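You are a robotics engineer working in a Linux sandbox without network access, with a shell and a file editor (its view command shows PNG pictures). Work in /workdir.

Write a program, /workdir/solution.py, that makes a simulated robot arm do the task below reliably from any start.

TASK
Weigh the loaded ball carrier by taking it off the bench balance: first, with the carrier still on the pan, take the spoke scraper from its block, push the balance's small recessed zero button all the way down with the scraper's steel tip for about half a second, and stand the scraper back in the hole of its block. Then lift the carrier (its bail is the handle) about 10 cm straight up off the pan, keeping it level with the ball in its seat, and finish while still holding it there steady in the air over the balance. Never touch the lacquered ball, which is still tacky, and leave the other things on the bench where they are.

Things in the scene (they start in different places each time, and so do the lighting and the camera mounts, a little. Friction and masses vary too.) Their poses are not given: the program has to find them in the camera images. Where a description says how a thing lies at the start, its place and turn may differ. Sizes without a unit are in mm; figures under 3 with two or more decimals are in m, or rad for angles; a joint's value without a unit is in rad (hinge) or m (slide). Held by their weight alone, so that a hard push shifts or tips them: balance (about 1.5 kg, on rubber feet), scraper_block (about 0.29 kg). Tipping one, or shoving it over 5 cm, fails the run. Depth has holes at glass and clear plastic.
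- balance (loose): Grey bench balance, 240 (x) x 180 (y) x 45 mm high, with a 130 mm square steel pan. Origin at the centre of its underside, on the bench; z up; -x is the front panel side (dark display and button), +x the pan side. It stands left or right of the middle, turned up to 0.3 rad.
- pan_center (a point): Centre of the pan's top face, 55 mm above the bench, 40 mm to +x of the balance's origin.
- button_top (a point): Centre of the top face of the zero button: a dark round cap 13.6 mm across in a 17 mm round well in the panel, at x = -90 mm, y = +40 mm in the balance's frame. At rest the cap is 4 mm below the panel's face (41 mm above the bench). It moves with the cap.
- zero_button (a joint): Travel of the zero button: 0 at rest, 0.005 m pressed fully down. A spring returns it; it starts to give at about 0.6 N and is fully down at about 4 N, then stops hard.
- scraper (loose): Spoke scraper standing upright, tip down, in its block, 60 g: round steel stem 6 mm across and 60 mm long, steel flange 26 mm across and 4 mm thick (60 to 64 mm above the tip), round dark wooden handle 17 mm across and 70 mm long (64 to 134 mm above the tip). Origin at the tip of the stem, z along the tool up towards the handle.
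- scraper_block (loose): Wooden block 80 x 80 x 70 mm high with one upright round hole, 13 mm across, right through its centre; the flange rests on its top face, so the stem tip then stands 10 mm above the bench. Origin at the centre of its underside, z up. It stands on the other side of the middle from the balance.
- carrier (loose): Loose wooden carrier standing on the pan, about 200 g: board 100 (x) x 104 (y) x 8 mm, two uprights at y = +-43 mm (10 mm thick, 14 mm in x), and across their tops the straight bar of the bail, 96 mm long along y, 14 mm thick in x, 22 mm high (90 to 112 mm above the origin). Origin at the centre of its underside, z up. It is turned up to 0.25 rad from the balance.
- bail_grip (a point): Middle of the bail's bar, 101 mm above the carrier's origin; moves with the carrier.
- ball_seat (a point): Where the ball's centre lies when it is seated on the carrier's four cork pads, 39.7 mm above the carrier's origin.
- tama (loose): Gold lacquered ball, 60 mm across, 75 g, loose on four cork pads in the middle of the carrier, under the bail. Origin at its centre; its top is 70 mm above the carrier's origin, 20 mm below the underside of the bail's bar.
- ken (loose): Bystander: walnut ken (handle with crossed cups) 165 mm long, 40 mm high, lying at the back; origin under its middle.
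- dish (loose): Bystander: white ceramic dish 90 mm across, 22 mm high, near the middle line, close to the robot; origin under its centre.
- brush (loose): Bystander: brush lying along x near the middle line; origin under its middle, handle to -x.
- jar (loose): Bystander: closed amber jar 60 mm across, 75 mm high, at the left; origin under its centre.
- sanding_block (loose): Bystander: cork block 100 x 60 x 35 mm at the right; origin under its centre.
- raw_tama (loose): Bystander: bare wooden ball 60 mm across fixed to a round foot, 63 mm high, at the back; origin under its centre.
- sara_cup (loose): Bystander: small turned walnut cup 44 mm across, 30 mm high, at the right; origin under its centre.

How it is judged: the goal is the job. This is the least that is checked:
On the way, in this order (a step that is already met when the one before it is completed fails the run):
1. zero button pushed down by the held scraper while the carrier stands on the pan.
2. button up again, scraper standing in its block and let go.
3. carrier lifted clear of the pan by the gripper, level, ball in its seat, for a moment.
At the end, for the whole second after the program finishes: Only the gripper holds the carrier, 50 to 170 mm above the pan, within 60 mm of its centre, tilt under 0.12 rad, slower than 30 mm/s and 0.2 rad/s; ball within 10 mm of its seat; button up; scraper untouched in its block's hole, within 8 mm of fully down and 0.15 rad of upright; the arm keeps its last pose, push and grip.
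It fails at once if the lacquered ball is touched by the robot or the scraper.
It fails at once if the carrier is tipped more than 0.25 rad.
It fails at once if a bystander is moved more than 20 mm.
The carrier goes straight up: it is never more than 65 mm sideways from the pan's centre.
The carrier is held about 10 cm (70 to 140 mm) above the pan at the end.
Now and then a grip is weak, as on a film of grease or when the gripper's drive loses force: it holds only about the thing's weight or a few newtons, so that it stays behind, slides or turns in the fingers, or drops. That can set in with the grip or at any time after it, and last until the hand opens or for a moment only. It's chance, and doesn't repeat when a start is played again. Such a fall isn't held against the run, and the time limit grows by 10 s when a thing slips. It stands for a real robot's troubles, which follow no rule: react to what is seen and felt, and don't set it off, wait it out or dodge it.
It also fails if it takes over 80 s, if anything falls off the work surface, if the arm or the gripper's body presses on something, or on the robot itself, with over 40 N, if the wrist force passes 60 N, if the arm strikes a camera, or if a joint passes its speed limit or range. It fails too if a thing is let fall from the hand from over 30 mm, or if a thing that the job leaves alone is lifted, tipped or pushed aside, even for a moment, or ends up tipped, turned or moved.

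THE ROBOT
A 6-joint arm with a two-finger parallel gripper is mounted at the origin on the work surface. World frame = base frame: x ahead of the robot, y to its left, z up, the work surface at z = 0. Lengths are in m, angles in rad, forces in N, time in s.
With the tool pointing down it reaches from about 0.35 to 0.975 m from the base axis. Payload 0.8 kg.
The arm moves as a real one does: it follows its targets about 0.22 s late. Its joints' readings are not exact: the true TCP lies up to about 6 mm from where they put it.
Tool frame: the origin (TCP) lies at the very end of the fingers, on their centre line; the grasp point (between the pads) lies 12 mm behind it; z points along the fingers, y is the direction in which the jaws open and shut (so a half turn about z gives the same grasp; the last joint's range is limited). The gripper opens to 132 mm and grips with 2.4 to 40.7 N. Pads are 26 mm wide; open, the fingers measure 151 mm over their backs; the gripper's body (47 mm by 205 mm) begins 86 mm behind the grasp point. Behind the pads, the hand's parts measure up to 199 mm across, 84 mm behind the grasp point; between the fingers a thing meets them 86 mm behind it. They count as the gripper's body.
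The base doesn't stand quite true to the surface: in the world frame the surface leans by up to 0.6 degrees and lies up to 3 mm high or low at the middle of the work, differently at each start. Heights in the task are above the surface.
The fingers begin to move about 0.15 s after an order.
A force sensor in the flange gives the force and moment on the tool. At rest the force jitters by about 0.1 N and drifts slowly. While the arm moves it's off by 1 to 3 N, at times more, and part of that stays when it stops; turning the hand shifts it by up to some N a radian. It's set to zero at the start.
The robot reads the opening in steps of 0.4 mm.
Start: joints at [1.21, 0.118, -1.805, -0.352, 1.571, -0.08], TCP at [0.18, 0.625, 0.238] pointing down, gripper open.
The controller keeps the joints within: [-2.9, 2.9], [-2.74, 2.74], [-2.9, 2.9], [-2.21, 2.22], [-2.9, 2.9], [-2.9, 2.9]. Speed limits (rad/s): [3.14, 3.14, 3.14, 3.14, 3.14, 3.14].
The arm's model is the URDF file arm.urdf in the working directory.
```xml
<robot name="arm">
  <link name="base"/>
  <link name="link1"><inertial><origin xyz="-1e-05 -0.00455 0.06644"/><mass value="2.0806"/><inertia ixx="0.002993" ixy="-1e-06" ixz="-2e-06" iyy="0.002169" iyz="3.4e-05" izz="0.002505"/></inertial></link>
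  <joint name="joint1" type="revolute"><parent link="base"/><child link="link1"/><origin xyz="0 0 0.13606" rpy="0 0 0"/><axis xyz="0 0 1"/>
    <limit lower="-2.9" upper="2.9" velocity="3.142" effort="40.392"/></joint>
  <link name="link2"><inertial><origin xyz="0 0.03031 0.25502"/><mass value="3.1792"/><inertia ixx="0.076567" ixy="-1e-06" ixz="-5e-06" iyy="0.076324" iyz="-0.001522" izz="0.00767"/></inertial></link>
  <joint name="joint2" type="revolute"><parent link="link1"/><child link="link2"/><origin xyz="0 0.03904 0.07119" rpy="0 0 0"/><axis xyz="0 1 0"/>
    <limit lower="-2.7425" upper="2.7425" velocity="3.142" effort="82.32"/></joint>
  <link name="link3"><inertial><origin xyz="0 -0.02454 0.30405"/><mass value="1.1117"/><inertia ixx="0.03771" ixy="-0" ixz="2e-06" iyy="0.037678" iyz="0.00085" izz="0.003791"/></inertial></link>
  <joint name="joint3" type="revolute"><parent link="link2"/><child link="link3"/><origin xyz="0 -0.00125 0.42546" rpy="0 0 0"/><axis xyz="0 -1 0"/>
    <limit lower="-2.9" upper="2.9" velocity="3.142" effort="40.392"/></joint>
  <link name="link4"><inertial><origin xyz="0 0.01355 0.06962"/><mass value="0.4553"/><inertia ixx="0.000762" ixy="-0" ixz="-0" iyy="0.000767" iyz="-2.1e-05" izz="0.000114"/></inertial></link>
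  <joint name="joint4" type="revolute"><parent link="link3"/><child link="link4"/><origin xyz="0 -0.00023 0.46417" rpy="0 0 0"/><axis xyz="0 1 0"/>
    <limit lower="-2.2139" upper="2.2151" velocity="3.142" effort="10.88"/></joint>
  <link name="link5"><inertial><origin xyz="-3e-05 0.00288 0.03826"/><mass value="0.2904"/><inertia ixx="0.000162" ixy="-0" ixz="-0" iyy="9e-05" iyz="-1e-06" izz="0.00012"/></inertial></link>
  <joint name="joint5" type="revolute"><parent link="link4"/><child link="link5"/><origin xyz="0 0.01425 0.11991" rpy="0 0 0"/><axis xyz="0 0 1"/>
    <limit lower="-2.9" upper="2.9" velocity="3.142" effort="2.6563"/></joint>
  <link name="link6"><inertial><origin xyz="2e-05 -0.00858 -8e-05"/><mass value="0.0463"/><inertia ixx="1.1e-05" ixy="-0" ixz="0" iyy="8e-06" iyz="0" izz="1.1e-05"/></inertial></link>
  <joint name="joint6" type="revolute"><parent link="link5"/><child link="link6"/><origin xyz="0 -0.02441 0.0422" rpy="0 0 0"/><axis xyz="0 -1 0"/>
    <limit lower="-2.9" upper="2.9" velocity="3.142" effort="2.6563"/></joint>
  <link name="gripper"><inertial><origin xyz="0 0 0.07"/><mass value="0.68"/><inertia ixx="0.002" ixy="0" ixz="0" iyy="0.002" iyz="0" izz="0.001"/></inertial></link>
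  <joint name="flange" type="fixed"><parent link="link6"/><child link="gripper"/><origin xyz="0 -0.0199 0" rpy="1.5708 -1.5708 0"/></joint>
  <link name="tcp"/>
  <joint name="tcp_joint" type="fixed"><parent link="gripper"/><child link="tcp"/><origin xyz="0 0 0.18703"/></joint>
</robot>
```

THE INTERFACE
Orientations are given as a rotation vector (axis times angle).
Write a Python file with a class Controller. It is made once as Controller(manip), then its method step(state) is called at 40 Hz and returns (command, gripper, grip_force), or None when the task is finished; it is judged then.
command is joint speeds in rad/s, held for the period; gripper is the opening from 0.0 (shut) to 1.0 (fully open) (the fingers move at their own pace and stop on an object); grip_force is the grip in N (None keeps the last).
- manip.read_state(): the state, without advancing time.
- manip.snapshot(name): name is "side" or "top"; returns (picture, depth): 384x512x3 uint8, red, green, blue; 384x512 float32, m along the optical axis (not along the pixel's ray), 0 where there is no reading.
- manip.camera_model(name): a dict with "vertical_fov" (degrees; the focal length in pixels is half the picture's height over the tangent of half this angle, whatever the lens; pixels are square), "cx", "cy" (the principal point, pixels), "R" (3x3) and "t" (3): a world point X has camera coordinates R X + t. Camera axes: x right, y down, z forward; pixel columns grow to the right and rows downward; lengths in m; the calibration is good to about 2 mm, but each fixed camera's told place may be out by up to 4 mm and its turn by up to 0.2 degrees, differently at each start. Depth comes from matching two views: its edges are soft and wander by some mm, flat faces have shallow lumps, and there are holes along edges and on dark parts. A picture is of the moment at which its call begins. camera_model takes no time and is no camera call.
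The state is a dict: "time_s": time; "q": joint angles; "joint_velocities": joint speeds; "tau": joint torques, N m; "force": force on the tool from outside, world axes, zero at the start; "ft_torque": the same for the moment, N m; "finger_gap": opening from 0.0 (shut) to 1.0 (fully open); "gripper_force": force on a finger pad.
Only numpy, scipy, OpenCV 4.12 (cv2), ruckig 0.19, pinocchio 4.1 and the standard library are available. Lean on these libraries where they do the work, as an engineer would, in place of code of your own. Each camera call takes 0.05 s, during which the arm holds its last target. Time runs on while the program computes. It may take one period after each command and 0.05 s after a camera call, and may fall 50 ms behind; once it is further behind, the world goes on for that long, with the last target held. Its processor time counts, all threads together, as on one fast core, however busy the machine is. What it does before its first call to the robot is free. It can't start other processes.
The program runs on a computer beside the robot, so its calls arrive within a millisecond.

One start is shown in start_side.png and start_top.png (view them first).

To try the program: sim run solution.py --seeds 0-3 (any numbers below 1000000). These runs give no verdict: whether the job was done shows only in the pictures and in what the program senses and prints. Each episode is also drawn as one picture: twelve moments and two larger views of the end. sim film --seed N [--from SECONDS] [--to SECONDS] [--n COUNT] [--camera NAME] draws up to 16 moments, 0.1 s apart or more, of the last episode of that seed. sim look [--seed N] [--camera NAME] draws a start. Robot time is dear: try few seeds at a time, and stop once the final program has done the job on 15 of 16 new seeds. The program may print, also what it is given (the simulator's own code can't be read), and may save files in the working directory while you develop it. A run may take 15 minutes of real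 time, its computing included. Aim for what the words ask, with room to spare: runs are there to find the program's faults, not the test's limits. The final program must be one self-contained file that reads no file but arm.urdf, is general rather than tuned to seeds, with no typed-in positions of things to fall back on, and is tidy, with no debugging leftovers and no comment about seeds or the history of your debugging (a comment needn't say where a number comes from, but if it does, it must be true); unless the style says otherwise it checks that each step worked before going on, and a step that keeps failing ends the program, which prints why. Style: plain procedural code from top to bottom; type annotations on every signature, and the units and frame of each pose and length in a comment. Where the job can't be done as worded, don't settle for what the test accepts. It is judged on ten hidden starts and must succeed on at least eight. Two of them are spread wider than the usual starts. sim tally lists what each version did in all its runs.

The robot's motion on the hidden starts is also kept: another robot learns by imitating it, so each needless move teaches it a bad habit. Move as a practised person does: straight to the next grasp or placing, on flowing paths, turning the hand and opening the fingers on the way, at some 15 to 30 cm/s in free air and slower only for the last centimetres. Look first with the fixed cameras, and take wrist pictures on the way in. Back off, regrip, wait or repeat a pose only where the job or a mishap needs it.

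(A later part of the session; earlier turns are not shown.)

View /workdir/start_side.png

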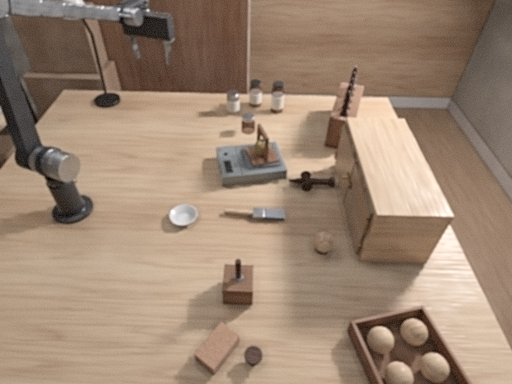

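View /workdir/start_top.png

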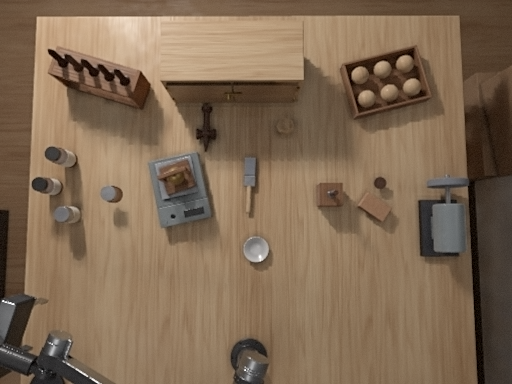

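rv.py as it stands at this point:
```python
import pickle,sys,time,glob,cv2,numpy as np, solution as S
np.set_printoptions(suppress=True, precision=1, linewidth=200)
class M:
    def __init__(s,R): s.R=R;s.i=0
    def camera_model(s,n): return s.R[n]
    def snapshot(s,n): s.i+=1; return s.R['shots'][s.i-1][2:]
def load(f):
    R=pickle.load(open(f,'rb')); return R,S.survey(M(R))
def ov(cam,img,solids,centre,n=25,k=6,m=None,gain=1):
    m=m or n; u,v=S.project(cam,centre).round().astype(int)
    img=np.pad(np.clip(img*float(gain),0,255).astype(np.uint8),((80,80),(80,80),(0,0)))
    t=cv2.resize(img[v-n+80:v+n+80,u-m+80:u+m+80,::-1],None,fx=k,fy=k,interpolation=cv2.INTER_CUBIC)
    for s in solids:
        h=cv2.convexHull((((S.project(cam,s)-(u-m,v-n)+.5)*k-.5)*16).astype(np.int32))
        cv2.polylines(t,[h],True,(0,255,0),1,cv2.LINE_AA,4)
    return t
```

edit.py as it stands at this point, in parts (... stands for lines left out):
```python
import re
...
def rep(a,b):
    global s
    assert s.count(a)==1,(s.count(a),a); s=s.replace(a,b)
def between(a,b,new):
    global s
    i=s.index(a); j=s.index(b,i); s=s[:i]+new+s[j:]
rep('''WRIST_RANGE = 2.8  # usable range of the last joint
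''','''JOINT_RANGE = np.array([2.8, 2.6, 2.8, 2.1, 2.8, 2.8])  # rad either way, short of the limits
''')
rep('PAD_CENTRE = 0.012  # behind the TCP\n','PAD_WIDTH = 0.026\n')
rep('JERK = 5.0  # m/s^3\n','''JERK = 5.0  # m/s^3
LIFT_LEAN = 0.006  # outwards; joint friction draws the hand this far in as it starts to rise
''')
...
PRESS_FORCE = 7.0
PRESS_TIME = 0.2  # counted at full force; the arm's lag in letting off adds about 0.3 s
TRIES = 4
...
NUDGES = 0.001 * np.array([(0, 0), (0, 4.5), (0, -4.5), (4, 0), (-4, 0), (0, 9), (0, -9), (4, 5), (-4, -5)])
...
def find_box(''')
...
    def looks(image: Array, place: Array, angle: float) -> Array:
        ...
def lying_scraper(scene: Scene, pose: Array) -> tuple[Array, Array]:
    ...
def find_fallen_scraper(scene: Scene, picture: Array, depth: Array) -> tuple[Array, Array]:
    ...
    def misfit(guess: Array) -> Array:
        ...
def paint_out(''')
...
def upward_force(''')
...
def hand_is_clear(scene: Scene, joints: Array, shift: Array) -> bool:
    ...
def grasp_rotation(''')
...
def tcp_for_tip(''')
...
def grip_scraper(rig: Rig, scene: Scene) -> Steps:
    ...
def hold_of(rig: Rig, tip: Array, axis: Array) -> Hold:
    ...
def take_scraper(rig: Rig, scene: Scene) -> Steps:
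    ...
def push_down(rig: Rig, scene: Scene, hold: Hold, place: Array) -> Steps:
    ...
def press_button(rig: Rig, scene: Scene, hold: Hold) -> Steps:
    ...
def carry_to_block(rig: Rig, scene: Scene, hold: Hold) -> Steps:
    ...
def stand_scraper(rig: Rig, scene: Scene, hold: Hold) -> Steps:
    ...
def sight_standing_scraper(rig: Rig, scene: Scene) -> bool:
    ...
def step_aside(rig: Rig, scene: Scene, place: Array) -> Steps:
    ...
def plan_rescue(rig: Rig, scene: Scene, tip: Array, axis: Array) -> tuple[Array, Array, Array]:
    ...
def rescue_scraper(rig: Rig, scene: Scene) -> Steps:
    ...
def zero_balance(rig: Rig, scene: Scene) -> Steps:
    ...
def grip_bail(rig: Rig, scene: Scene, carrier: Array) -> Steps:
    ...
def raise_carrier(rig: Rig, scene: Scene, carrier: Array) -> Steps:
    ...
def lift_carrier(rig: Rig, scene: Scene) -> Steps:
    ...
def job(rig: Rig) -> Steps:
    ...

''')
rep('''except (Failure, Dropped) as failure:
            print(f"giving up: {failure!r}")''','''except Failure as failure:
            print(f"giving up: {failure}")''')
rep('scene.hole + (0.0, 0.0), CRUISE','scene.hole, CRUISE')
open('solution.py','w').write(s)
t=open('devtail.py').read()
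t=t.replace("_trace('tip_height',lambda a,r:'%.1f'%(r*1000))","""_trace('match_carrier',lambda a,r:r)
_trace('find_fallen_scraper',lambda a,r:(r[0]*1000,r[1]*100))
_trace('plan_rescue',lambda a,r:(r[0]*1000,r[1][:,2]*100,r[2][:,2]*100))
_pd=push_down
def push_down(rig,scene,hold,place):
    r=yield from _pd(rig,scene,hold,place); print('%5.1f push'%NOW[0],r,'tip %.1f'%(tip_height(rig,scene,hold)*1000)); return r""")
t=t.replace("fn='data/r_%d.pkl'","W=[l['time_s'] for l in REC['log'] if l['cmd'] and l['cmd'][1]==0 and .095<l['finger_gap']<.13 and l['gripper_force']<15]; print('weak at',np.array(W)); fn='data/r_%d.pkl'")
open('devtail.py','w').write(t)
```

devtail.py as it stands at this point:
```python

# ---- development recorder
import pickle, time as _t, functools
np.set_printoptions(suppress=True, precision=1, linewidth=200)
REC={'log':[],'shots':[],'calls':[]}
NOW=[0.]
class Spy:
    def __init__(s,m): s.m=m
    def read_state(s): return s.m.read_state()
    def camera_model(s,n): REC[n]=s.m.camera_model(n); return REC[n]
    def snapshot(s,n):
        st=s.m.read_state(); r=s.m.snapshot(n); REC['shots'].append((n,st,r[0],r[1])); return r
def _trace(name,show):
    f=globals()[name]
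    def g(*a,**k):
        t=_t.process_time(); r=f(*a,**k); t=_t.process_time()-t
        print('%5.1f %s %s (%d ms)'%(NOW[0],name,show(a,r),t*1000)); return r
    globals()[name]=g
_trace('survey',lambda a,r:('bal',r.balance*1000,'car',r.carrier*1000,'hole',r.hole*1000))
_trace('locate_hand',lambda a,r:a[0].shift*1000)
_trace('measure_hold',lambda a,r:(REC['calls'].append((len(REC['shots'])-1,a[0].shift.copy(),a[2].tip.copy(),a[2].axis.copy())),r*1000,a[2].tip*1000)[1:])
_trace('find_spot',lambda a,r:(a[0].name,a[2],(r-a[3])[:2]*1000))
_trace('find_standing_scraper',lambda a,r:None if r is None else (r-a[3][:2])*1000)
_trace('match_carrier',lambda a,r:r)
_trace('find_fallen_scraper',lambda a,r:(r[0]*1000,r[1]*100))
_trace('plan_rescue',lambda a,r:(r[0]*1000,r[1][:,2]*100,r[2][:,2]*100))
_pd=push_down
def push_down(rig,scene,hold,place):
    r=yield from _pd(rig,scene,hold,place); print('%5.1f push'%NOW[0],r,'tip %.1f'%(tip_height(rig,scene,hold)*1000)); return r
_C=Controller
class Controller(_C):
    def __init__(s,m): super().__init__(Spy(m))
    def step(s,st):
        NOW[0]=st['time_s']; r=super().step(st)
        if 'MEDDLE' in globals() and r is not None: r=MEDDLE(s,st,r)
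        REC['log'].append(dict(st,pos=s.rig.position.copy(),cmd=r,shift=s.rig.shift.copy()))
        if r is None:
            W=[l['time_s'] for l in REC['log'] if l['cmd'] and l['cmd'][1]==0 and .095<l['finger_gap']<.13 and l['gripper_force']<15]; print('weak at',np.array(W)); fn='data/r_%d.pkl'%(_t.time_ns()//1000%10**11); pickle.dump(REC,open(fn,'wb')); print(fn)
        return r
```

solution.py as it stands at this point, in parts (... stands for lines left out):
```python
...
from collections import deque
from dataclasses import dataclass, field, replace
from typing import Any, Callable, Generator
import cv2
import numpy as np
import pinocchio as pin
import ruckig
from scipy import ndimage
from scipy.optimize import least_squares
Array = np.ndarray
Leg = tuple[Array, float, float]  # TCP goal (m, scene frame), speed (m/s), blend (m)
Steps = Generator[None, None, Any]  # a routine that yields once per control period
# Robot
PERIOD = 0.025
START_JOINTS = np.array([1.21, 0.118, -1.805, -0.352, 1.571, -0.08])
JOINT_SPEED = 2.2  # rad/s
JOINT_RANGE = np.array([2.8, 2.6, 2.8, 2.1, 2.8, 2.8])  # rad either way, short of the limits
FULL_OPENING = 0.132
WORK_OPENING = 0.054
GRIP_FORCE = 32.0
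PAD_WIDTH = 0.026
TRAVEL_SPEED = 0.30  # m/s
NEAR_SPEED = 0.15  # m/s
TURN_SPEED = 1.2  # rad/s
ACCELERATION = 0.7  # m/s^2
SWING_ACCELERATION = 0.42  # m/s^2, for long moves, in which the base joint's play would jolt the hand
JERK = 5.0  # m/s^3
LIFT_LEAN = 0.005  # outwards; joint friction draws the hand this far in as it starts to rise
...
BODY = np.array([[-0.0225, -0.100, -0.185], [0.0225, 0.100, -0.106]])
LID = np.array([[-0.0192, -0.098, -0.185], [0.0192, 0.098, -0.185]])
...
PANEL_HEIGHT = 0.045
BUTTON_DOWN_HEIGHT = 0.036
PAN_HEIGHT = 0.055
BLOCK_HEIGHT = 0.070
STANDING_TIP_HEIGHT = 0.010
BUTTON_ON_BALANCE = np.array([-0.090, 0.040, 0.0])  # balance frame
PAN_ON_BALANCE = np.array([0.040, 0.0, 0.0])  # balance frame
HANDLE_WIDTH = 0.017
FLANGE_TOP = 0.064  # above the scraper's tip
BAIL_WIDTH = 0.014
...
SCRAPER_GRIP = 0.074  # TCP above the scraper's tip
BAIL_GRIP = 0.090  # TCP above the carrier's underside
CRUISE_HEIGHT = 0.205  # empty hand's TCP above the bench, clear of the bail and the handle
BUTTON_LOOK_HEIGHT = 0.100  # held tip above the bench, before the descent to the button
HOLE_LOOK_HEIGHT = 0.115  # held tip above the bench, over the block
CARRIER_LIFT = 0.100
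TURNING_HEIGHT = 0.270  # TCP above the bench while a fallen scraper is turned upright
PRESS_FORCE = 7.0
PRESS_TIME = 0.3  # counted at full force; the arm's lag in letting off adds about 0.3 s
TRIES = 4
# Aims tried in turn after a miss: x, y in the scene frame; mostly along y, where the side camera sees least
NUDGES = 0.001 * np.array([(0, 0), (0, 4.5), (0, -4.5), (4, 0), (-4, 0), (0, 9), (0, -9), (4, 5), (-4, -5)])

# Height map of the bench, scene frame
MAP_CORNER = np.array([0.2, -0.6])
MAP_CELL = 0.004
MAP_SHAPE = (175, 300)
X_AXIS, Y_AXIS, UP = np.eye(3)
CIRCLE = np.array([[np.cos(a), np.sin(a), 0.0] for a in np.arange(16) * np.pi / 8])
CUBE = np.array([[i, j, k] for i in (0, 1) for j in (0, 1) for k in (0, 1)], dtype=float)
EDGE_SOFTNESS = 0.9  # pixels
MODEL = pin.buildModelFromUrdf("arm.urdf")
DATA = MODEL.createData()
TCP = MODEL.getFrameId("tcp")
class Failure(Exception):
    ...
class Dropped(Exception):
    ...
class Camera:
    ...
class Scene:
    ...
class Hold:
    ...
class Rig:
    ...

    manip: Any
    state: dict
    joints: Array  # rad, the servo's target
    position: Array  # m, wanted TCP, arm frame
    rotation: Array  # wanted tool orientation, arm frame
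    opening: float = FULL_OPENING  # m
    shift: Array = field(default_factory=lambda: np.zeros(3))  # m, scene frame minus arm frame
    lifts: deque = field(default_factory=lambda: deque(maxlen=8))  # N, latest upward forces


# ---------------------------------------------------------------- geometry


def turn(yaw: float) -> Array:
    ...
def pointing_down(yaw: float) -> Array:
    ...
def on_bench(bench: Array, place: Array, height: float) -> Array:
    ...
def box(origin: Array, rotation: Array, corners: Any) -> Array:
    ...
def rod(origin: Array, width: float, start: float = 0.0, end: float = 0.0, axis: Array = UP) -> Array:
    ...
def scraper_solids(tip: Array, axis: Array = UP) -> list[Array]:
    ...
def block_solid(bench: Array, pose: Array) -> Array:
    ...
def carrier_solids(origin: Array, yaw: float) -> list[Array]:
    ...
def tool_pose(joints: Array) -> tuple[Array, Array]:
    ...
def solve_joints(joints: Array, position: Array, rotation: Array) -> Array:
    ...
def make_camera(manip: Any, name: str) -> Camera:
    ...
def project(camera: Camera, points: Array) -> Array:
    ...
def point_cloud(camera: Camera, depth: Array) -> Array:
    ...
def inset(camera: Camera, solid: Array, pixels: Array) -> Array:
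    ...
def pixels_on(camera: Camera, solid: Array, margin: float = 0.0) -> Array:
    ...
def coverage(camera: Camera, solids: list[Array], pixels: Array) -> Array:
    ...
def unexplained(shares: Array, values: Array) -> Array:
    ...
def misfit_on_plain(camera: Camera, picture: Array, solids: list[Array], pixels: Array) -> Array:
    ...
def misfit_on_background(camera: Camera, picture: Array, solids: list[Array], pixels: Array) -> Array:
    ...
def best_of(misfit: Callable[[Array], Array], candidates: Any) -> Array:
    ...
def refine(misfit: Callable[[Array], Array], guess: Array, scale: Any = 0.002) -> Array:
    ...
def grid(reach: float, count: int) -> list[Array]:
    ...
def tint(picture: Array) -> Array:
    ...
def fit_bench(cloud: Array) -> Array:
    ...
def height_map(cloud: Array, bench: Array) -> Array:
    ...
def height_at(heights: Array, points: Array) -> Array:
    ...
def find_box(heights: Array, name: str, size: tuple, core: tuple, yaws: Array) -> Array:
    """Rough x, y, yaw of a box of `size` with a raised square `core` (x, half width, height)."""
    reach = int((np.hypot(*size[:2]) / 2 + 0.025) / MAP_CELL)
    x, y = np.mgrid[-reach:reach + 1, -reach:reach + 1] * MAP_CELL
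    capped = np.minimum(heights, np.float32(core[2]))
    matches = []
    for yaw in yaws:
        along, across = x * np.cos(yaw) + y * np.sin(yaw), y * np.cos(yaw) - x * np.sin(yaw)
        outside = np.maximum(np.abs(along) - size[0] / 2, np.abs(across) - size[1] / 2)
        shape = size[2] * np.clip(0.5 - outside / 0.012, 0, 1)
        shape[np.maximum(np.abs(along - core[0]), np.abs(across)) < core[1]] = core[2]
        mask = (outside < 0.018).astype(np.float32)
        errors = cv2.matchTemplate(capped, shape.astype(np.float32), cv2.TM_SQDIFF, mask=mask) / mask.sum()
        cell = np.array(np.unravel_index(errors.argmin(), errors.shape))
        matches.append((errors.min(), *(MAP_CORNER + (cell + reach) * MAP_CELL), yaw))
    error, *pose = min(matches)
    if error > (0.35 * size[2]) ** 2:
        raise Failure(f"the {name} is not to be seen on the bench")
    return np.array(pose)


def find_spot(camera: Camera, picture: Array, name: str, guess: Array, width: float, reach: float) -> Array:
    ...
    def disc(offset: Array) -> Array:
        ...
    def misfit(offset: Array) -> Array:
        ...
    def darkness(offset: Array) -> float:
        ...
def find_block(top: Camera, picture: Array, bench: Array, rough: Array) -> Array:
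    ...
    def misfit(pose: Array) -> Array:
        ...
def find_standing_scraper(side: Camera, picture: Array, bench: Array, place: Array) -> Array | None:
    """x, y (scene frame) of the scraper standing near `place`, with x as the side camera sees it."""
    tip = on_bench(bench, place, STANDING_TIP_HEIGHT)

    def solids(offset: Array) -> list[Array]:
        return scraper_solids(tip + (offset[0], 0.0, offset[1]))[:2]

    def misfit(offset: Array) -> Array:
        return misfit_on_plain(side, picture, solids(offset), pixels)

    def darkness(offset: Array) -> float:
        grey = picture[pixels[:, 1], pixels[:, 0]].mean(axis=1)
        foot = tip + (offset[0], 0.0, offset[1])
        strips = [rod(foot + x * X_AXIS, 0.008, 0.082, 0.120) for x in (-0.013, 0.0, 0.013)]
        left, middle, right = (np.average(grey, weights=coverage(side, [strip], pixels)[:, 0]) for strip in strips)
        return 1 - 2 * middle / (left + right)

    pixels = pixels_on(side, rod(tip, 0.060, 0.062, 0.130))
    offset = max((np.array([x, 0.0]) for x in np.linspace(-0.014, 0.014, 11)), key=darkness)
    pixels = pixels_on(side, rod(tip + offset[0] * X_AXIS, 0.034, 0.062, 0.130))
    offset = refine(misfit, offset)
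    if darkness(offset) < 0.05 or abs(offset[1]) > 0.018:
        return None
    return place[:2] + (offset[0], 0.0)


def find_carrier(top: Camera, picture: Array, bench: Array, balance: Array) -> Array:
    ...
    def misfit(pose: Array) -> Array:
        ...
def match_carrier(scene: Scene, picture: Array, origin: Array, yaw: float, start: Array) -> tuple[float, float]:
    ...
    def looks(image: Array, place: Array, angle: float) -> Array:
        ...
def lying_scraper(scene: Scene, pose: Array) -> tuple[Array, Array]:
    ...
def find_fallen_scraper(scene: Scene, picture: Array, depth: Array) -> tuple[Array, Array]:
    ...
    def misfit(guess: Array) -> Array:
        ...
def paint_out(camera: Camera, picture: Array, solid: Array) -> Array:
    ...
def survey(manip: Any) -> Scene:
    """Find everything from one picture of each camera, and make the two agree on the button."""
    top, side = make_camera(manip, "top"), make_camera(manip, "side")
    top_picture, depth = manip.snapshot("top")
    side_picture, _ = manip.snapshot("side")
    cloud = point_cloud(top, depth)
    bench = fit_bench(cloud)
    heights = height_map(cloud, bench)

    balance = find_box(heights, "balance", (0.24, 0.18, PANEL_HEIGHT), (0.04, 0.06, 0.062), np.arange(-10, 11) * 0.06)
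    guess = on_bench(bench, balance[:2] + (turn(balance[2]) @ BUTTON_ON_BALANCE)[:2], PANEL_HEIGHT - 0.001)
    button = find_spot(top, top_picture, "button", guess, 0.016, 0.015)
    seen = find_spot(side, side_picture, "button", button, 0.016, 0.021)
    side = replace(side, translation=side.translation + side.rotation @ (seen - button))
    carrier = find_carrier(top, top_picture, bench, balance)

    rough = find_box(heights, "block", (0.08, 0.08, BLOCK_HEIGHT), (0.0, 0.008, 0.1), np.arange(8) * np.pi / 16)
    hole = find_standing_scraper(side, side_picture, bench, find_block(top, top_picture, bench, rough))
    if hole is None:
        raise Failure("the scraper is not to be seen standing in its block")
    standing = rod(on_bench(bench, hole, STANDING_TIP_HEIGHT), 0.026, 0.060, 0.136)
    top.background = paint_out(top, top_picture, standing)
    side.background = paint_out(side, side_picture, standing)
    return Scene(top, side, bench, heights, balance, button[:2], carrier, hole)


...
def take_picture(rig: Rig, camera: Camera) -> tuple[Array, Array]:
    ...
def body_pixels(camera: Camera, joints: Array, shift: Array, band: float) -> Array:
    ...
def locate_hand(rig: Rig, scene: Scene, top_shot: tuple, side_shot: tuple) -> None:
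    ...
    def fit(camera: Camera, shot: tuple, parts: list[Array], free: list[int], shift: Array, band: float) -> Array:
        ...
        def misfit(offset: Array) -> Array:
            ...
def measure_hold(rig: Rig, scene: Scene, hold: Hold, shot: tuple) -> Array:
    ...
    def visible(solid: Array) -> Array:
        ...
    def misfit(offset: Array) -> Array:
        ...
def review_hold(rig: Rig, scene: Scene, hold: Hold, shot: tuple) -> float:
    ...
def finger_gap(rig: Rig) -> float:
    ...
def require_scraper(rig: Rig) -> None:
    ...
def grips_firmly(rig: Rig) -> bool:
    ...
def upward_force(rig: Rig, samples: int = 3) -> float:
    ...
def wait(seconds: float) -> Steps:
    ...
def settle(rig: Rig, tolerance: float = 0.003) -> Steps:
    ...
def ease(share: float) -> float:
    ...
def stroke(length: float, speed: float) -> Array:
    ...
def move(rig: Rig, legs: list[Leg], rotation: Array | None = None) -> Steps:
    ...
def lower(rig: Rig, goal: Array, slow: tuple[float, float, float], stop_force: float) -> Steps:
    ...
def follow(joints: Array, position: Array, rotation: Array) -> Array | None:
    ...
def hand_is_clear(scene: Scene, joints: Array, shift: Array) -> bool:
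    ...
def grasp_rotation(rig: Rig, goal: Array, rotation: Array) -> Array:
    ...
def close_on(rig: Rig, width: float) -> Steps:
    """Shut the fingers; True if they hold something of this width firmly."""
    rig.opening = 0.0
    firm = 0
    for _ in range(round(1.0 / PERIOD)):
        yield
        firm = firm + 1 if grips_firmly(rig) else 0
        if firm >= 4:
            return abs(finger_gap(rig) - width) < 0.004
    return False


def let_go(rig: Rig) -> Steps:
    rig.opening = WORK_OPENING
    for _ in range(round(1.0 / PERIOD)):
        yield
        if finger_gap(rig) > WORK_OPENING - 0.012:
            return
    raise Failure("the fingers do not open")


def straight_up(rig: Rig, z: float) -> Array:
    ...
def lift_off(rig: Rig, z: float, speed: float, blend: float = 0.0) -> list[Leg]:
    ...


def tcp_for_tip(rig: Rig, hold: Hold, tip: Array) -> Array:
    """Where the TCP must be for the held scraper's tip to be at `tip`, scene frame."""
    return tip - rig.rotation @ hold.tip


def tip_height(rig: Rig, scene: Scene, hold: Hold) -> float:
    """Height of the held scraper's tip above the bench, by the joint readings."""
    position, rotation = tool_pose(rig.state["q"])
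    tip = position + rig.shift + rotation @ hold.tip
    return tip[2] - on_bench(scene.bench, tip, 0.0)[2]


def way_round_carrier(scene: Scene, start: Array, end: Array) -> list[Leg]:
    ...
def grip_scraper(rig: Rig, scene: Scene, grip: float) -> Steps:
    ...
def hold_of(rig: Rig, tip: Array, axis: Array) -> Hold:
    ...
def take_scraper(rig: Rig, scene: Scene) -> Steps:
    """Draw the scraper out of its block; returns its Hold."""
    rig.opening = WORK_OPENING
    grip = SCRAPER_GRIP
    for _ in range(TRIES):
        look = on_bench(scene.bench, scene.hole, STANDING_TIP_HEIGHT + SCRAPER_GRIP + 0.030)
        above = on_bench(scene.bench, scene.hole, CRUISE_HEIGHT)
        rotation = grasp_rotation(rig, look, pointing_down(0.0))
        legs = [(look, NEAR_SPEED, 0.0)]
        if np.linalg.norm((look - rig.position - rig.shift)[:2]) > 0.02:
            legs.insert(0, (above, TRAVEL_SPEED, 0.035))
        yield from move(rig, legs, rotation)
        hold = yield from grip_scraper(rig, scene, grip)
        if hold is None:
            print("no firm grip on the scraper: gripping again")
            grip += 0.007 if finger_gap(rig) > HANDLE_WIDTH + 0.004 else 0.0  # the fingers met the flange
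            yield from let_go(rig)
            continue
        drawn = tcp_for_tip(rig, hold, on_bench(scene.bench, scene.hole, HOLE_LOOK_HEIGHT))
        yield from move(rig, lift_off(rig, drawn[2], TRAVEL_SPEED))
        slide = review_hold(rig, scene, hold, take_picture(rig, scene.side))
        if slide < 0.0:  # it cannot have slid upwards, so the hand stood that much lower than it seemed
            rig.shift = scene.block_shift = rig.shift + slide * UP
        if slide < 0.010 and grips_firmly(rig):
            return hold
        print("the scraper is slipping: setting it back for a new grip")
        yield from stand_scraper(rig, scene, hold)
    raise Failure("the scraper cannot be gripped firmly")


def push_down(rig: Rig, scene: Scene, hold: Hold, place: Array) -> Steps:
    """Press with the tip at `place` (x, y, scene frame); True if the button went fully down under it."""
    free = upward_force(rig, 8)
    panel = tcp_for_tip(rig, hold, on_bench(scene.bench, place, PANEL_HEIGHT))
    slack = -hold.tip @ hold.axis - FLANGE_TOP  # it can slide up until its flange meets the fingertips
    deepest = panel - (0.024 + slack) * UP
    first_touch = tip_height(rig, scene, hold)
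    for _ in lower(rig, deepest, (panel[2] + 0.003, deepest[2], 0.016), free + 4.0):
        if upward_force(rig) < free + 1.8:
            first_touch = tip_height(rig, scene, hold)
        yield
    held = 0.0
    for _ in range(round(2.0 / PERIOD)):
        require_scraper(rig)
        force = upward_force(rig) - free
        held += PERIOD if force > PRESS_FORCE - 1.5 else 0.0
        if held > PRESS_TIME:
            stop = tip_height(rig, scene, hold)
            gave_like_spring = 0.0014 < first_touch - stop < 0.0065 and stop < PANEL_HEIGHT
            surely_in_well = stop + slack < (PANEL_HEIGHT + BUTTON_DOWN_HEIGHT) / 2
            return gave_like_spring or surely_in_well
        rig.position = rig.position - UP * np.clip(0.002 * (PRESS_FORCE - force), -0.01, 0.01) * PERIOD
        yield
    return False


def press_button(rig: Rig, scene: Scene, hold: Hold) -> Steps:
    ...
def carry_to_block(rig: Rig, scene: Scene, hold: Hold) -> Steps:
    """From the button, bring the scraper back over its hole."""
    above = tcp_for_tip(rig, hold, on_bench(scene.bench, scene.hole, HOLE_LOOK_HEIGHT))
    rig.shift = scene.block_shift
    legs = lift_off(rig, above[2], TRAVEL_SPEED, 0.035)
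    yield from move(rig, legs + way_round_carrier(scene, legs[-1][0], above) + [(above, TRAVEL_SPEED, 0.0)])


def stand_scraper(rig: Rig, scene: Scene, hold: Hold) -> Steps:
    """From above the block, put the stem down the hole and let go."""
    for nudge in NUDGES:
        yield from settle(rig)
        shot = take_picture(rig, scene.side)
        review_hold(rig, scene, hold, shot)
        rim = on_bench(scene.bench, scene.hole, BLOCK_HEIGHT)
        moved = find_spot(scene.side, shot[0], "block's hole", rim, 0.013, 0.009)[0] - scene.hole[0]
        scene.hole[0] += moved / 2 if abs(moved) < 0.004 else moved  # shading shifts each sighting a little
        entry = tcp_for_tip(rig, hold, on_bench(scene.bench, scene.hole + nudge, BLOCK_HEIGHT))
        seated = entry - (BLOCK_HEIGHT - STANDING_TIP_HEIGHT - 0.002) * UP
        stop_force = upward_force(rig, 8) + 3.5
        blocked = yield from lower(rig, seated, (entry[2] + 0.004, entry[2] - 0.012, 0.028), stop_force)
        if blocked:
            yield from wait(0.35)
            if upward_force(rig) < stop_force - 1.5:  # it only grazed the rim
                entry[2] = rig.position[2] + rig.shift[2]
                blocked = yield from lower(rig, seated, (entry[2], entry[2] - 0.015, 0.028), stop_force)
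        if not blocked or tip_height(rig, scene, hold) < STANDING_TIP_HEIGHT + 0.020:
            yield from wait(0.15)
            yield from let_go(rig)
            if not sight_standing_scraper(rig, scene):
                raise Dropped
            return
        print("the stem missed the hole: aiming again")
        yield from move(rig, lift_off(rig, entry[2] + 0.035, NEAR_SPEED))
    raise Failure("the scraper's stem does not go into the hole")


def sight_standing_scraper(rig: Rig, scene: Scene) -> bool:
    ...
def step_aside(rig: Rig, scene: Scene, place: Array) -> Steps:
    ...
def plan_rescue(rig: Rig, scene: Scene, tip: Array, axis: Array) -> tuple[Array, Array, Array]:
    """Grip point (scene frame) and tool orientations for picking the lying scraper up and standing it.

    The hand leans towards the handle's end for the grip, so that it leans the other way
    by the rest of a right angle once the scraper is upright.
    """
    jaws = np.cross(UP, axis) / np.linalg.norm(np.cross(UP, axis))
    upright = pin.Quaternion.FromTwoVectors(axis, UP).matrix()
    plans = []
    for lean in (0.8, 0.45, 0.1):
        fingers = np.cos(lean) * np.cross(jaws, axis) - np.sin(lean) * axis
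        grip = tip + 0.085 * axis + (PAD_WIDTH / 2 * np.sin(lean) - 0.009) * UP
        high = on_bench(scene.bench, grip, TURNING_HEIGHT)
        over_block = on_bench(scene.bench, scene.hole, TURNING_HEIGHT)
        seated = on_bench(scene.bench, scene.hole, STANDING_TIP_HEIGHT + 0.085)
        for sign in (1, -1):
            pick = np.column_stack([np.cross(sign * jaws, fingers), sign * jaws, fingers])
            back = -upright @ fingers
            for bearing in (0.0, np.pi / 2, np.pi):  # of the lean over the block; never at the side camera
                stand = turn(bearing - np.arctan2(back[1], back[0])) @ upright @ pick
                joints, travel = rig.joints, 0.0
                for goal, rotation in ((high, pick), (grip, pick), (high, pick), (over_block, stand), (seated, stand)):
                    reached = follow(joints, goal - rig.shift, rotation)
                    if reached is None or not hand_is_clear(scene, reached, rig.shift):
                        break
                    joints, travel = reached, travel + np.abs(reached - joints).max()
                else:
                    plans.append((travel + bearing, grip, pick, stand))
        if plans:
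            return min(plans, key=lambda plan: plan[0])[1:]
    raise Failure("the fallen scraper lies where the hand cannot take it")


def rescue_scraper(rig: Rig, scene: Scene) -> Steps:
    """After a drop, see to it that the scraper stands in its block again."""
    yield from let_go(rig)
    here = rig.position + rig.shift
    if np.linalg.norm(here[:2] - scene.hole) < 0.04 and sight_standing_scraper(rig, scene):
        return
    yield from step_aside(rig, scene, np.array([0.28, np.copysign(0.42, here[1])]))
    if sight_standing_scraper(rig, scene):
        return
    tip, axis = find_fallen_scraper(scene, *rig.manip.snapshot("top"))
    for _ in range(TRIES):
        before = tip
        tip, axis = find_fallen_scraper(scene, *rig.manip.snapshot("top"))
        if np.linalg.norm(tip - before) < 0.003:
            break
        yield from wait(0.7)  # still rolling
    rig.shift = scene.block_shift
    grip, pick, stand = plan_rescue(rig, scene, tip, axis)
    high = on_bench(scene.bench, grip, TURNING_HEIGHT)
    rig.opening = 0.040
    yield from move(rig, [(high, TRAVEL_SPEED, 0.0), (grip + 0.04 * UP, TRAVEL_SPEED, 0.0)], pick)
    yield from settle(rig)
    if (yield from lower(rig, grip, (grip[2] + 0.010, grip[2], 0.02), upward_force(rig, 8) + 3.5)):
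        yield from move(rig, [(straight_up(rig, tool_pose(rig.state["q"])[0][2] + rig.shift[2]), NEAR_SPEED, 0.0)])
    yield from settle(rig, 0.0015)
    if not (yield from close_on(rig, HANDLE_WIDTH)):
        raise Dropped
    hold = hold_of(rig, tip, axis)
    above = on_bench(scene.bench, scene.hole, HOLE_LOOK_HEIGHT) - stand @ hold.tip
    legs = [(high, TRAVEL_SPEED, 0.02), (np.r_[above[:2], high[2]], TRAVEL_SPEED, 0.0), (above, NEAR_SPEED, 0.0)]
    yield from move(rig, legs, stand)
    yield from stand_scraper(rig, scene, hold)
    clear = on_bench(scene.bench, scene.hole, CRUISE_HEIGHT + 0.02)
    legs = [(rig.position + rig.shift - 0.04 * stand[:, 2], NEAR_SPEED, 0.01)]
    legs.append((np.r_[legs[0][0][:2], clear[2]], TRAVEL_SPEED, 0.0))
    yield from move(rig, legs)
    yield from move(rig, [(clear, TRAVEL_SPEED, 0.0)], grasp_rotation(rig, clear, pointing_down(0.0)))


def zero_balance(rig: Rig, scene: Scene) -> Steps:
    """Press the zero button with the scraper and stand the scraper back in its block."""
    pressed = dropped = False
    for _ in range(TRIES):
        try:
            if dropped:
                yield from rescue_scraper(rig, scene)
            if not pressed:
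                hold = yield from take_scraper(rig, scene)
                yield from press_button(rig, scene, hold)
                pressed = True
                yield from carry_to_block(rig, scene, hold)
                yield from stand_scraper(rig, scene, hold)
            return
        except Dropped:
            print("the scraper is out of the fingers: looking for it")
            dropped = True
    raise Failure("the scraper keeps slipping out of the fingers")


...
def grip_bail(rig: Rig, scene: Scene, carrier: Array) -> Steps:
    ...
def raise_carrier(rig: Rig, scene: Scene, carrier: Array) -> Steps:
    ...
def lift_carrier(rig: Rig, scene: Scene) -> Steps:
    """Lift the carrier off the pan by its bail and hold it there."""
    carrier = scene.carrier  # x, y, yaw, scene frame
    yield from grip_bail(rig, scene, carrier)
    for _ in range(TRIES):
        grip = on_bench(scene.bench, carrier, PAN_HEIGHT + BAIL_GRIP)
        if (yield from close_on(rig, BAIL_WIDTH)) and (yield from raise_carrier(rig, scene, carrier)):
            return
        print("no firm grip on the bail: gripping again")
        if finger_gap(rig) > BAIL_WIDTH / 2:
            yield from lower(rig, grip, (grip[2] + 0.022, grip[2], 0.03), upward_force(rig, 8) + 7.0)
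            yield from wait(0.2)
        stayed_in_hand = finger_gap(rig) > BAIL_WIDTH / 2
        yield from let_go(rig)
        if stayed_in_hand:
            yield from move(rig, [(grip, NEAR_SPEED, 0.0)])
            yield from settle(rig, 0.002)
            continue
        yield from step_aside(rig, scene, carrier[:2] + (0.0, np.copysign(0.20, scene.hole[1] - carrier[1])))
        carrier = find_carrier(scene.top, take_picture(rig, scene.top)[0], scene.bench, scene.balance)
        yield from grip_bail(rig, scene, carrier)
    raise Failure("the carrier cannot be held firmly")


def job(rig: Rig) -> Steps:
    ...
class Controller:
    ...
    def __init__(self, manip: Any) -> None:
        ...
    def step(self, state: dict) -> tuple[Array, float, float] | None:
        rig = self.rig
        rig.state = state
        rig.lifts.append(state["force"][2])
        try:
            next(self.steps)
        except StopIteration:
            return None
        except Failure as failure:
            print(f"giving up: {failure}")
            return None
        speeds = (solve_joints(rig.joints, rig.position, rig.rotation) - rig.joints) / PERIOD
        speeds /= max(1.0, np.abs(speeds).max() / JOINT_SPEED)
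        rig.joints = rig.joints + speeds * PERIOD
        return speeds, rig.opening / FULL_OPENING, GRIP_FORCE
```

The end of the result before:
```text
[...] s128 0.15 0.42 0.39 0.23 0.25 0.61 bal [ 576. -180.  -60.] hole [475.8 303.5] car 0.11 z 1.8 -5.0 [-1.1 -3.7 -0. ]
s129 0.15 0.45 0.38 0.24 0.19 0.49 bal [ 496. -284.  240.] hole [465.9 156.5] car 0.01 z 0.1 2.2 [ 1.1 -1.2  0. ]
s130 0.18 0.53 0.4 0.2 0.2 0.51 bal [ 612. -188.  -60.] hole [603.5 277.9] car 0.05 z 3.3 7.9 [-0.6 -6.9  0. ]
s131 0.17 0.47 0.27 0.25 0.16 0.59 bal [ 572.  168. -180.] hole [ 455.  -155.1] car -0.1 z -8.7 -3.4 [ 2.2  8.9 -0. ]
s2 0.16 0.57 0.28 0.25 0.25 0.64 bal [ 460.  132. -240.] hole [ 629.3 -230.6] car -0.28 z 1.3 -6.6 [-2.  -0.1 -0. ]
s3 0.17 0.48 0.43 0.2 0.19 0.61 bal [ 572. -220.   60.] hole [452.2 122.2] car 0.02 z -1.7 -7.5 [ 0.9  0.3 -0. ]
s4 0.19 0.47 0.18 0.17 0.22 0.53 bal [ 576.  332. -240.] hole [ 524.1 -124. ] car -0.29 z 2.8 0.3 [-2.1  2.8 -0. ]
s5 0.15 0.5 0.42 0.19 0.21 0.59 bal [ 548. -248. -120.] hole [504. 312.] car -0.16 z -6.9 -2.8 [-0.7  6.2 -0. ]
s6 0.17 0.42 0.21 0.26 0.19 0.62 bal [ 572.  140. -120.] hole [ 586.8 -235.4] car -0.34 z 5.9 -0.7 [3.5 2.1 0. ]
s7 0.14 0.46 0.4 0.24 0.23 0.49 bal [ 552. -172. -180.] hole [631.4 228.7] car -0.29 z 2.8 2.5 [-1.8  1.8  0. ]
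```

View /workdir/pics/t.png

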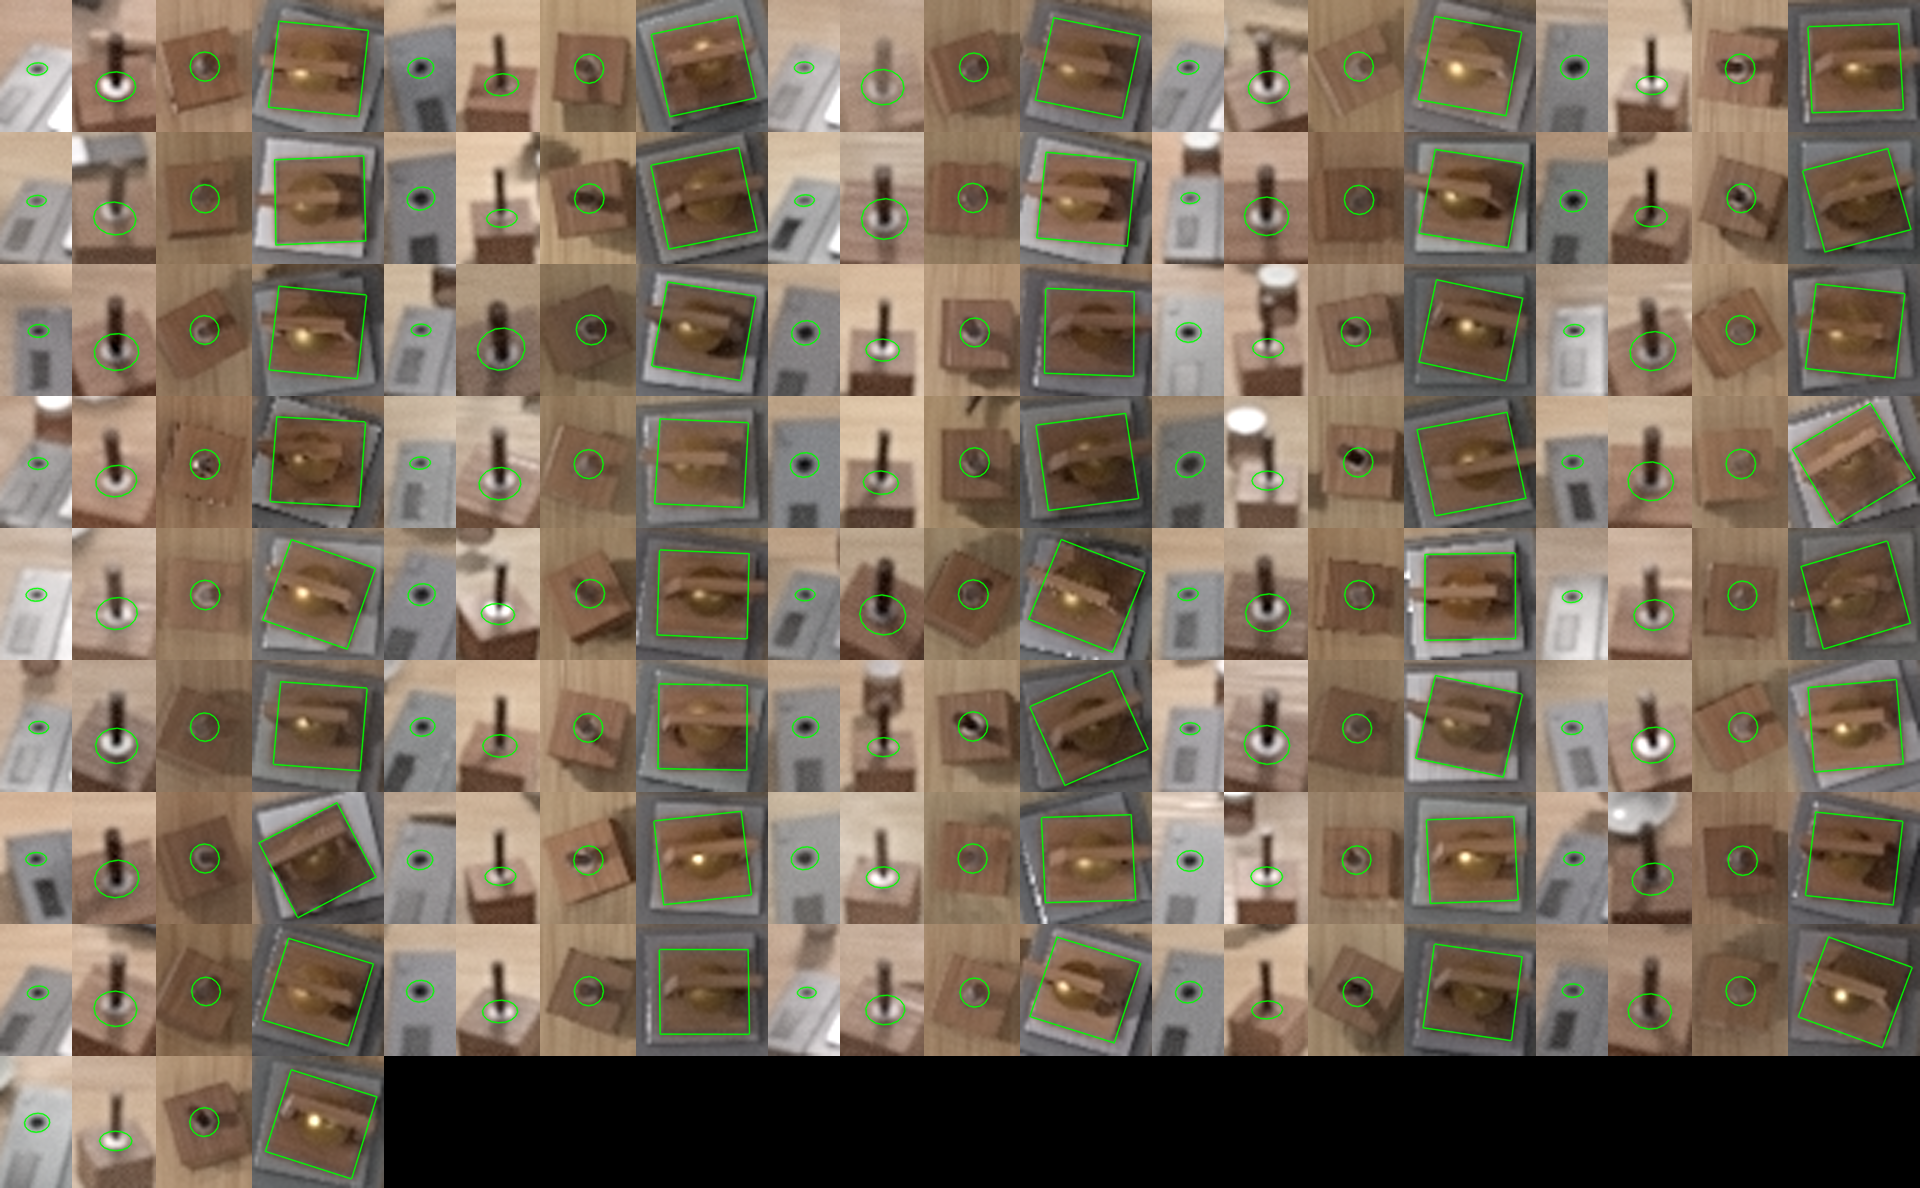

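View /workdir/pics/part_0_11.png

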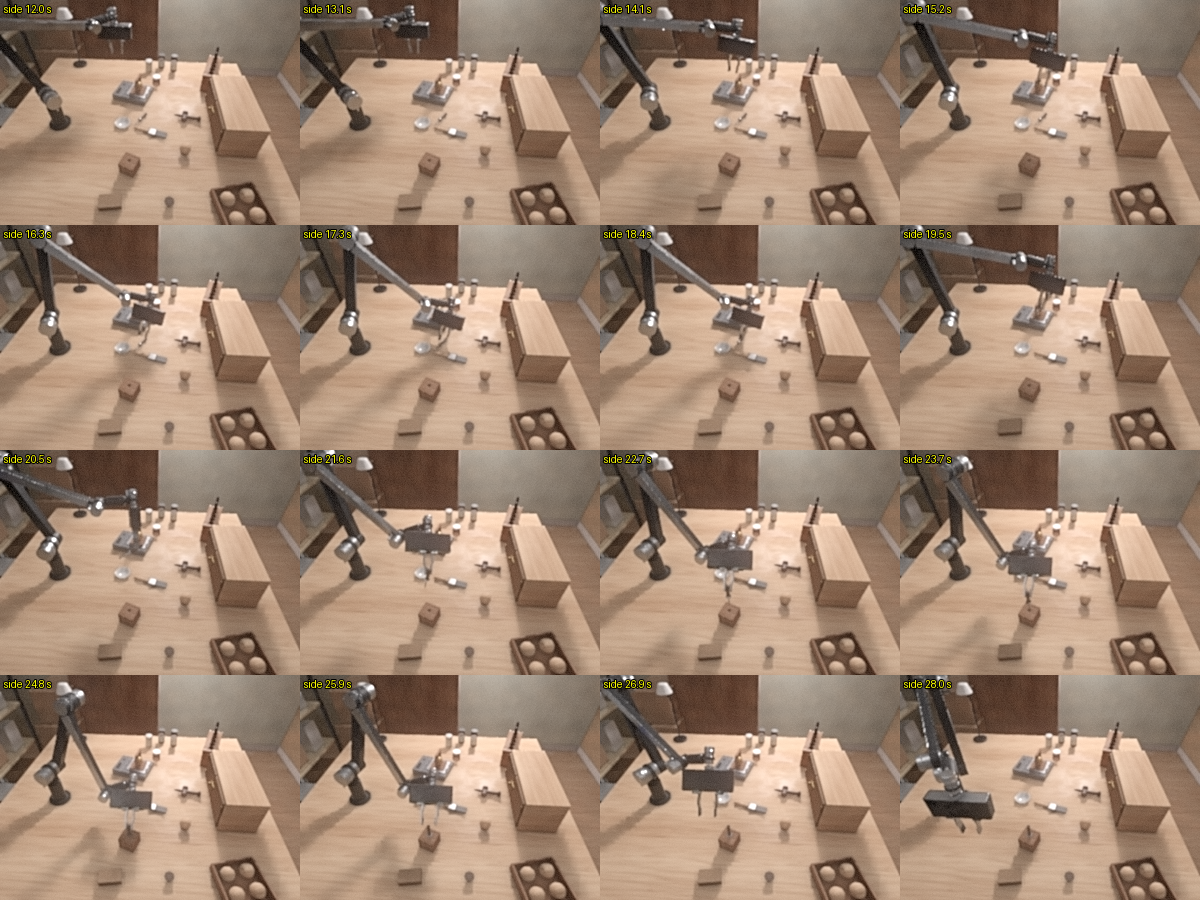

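```bash
cd /workdir; cat > edit5.py <<'E'
exec(open('edit.py').read().split("rep('''WRIST")[0])
rep('''    cloud = point_cloud(top, depth)
    bench = fit_bench(cloud)
''','''    # The bench lies near z = 0, so most of its apparent offset is an error in the depth's scale.
    offset = on_bench(fit_bench(point_cloud(top, depth)), np.array([0.55, 0.0]), 0.0)[2]
    cloud = point_cloud(top, depth * (1 + 0.7 * offset / np.linalg.norm(top.translation)))
    bench = fit_bench(cloud)
''')
rep('(0.35 * size[2])','(0.45 * size[2])')
rep('GRIP_FORCE = 32.0\n','GRIP_FORCE = 28.0\nHARD_GRIP_FORCE = 40.0  # once the pads are felt to lose their force\n')
rep('''    shift: Array = field(default_factory=lambda: np.zeros(3))  # m, scene frame minus''','''    grip_force: float = GRIP_FORCE  # N
    holding: bool = False
    shift: Array = field(default_factory=lambda: np.zeros(3))  # m, scene frame minus''')
rep('''        if firm >= 4:
''','''        if firm >= 4:
            rig.holding = True
''')
rep('''    rig.opening = WORK_OPENING
    for _ in range(round(1.0''','''    rig.opening, rig.grip_force, rig.holding = WORK_OPENING, GRIP_FORCE, False
    for _ in range(round(1.0''')
rep('''        try:
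            next(self.steps)''','''        if rig.holding and not grips_firmly(rig):
            rig.grip_force = HARD_GRIP_FORCE
        try:
            next(self.steps)''')
rep('rig.opening / FULL_OPENING, GRIP_FORCE','rig.opening / FULL_OPENING, rig.grip_force')
rep('''    slack = -hold.tip @ hold.axis - FLANGE_TOP  # it can slide up until its flange meets the fingertips
    deepest = panel - (0.024 + slack) * UP''','''    deepest = panel - (0.024 + slack(hold)) * UP''')
rep('stop + slack <','stop + slack(hold) <')
rep('''def tip_height(''','''def slack(hold: Hold) -> float:
    """How far the scraper can slide up in the fingers before its flange meets their tips."""
    return -hold.tip @ hold.axis - FLANGE_TOP


def tip_height(''')
rep('''        if not blocked or tip_height(rig, scene, hold) < STANDING_TIP_HEIGHT + 0.020:
''','''        depth = BLOCK_HEIGHT - tip_height(rig, scene, hold)
        if not blocked or depth > max(0.040, slack(hold) + 0.006):
''')
rep('''    if (yield from lower(rig, grip, (grip[2] + 0.010, grip[2], 0.02), upward_force(rig, 8) + 3.5)):
        yield from move(rig, [(straight_up(rig, tool_pose(rig.state["q"])[0][2] + rig.shift[2]), NEAR_SPEED, 0.0)])
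    yield from settle(rig, 0.0015)
''','''    below = grip - 0.012 * UP
    if (yield from lower(rig, below, (grip[2] + 0.010, below[2], 0.016), upward_force(rig, 8) + 3.0)):
        rig.shift = np.r_[rig.shift[:2], grip[2] - FINGERTIP_CLEARANCE - tool_pose(rig.state["q"])[0][2]]
        yield from move(rig, [(grip, NEAR_SPEED, 0.0)])
    yield from wait(0.4)
''')
rep('(PAD_WIDTH / 2 * np.sin(lean) - 0.009) * UP','(PAD_WIDTH / 2 * np.sin(lean) + FINGERTIP_CLEARANCE - 0.0115) * UP')
rep('PRESS_FORCE = 7.0','FINGERTIP_CLEARANCE = 0.001  # above the surface, when taking a fallen scraper\nPRESS_FORCE = 7.0')
i=s.index('def rescue_scraper('); j=s.index('def zero_balance(')
old=s[i:j]
k=old.index('    rig.shift = scene.block_shift'); 
new='''def stand_fallen_scraper(rig: Rig, scene: Scene, tip: Array, axis: Array) -> Steps:
    """Pick up the scraper lying at `tip` along `axis` (scene frame) and stand it in its block."""
'''+old[k:old.index('    clear = on_bench')].replace('''    above = on_bench(scene.bench, scene.hole, HOLE''','''    rig.shift = scene.block_shift
    above = on_bench(scene.bench, scene.hole, HOLE''')+'''    withdrawn = rig.position + rig.shift - 0.04 * stand[:, 2]
    clear = on_bench(scene.bench, scene.hole, CRUISE_HEIGHT + 0.02)
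    legs = [(withdrawn, NEAR_SPEED, 0.02), (np.r_[withdrawn[:2], clear[2]], TRAVEL_SPEED, 0.02)]
    yield from move(rig, legs)
    yield from move(rig, [(clear, TRAVEL_SPEED, 0.0)], grasp_rotation(rig, clear, pointing_down(0.0)))


'''+old[:k]+'    yield from stand_fallen_scraper(rig, scene, tip, axis)\n\n\n'
s=s[:i]+new+s[j:]
rep('''        if finger_gap(rig) > BAIL_WIDTH / 2:
            yield from lower(rig, grip, (grip[2] + 0.022, grip[2], 0.03), upward_force(rig, 8) + 7.0)
            yield from wait(0.2)
''','''        for _ in lower(rig, grip, (grip[2] + 0.015, grip[2], 0.04), upward_force(rig, 8) + 7.0):
            if finger_gap(rig) < BAIL_WIDTH / 2:
                break
            yield
        yield from wait(0.2)
''')
open('solution.py','w').write(s)
t=open('devtail.py').read()
t=t.replace("print('weak at',np.array(W))","W=[(round(l['time_s'],2),round(l['gripper_force'],1),l['cmd'][2]) for l in REC['log'] if l['time_s'] in W and l['cmd'][2]>30]; print('weak',len(W),W[::max(1,len(W)//6)])")
open('devtail.py','w').write(t)
E
python3 edit5.py; cat > t13.py <<'E'
from rv import *
from solution import *
import re,types
src=open('solution.py').read().replace('    if darkness(offset) < 0.05','    LOG.append((round(darkness(offset),2),round(offset[1]*1000)))\n    if darkness(offset) < 0.05')
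X=types.ModuleType('X'); sys.modules['X']=X; X.LOG=[]; exec(src,X.__dict__)
for f in sorted(glob.glob('data/r_*')+glob.glob('old/r_*')):
    R,sc=load(f); X.LOG.clear(); out=[]
    for n,st,img,_ in R['shots'][2:]:
        if n=='side':
            r=X.find_standing_scraper(sc.side,img,sc.bench,sc.hole); held=.1<st['finger_gap']<.14 and st['finger_gap']*132>15
            out.append('%s%s%.2f/%d'%('held ' if held else '','Y' if r is not None else 'n',*X.LOG[-1]))
    print(out)
E
python3 t13.py
```

```text
[]
['Y0.39/-5', 'held Y0.10/9', 'n0.02/-13', 'n0.03/-13', 'held Y0.06/-7', 'Y0.30/-6', 'Y0.28/-6', 'Y0.35/-5', 'Y0.37/-1', 'held Y0.15/7', 'held n0.03/-11', 'held Y0.08/0', 'Y0.39/-1', 'Y0.37/-3']
['Y0.54/5', 'Y0.53/3', 'Y0.51/2', 'Y0.52/3', 'Y0.56/3', 'held Y0.11/5', 'held n0.02/0', 'held Y0.06/4', 'Y0.56/2', 'n0.01/9']
['Y0.59/-1', 'held Y0.18/4', 'held Y0.12/1', 'Y0.60/0', 'Y0.59/-1', 'held Y0.13/1', 'held Y0.05/-3', 'held n-0.00/-17', 'held n-0.00/-14', 'held Y0.09/1', 'held Y0.08/2', 'held Y0.07/2', 'Y0.62/1', 'Y0.17/10']
['Y0.61/1', 'held Y0.16/1', 'held Y0.20/2', 'held Y0.17/-4', 'held Y0.08/2', 'Y0.63/2', 'Y0.49/5', 'Y0.15/10']
['Y0.57/2', 'held Y0.06/-5', 'held n0.05/-3', 'held Y0.06/-9', 'held Y0.06/-7', 'Y0.58/2', 'Y0.55/0', 'Y0.59/1']
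['Y0.65/-3', 'held Y0.18/-6', 'held Y0.10/-13', 'held Y0.10/-14', 'held Y0.07/-4', 'Y0.64/-4', 'Y0.63/-4', 'Y0.65/-5']
['Y0.57/1', 'held Y0.12/2', 'held n-0.01/1', 'held n0.00/8', 'held Y0.07/2', 'held Y0.14/1', 'held Y0.14/1', 'held Y0.14/2', 'held Y0.13/1']
['Y0.62/1', 'held Y0.10/2', 'held n0.04/3', 'held n0.04/3', 'held Y0.10/2', 'Y0.63/0', 'n0.01/6']
['Y0.49/6', 'held Y0.11/1', 'held n0.01/1', 'held n0.00/1', 'held Y0.08/1', 'Y0.48/6', 'n0.03/1']
['Y0.52/-5', 'held Y0.13/1', 'held n-0.01/20', 'held n-0.04/-18', 'held Y0.09/-1', 'Y0.54/-6', 'Y0.50/-2']
['Y0.61/-4', 'held Y0.17/6', 'held n0.01/0', 'held n0.01/-1', 'held Y0.07/0', 'Y0.65/-5', 'Y0.61/-5']
['Y0.53/2', 'held Y0.08/4', 'held n0.01/8', 'held n0.02/3', 'held Y0.12/4', 'Y0.55/1', 'Y0.18/2']
['Y0.49/5', 'held Y0.12/1', 'held Y0.07/-14', 'held n0.01/12', 'held Y0.06/-4', 'Y0.50/4', 'Y0.49/4']
```

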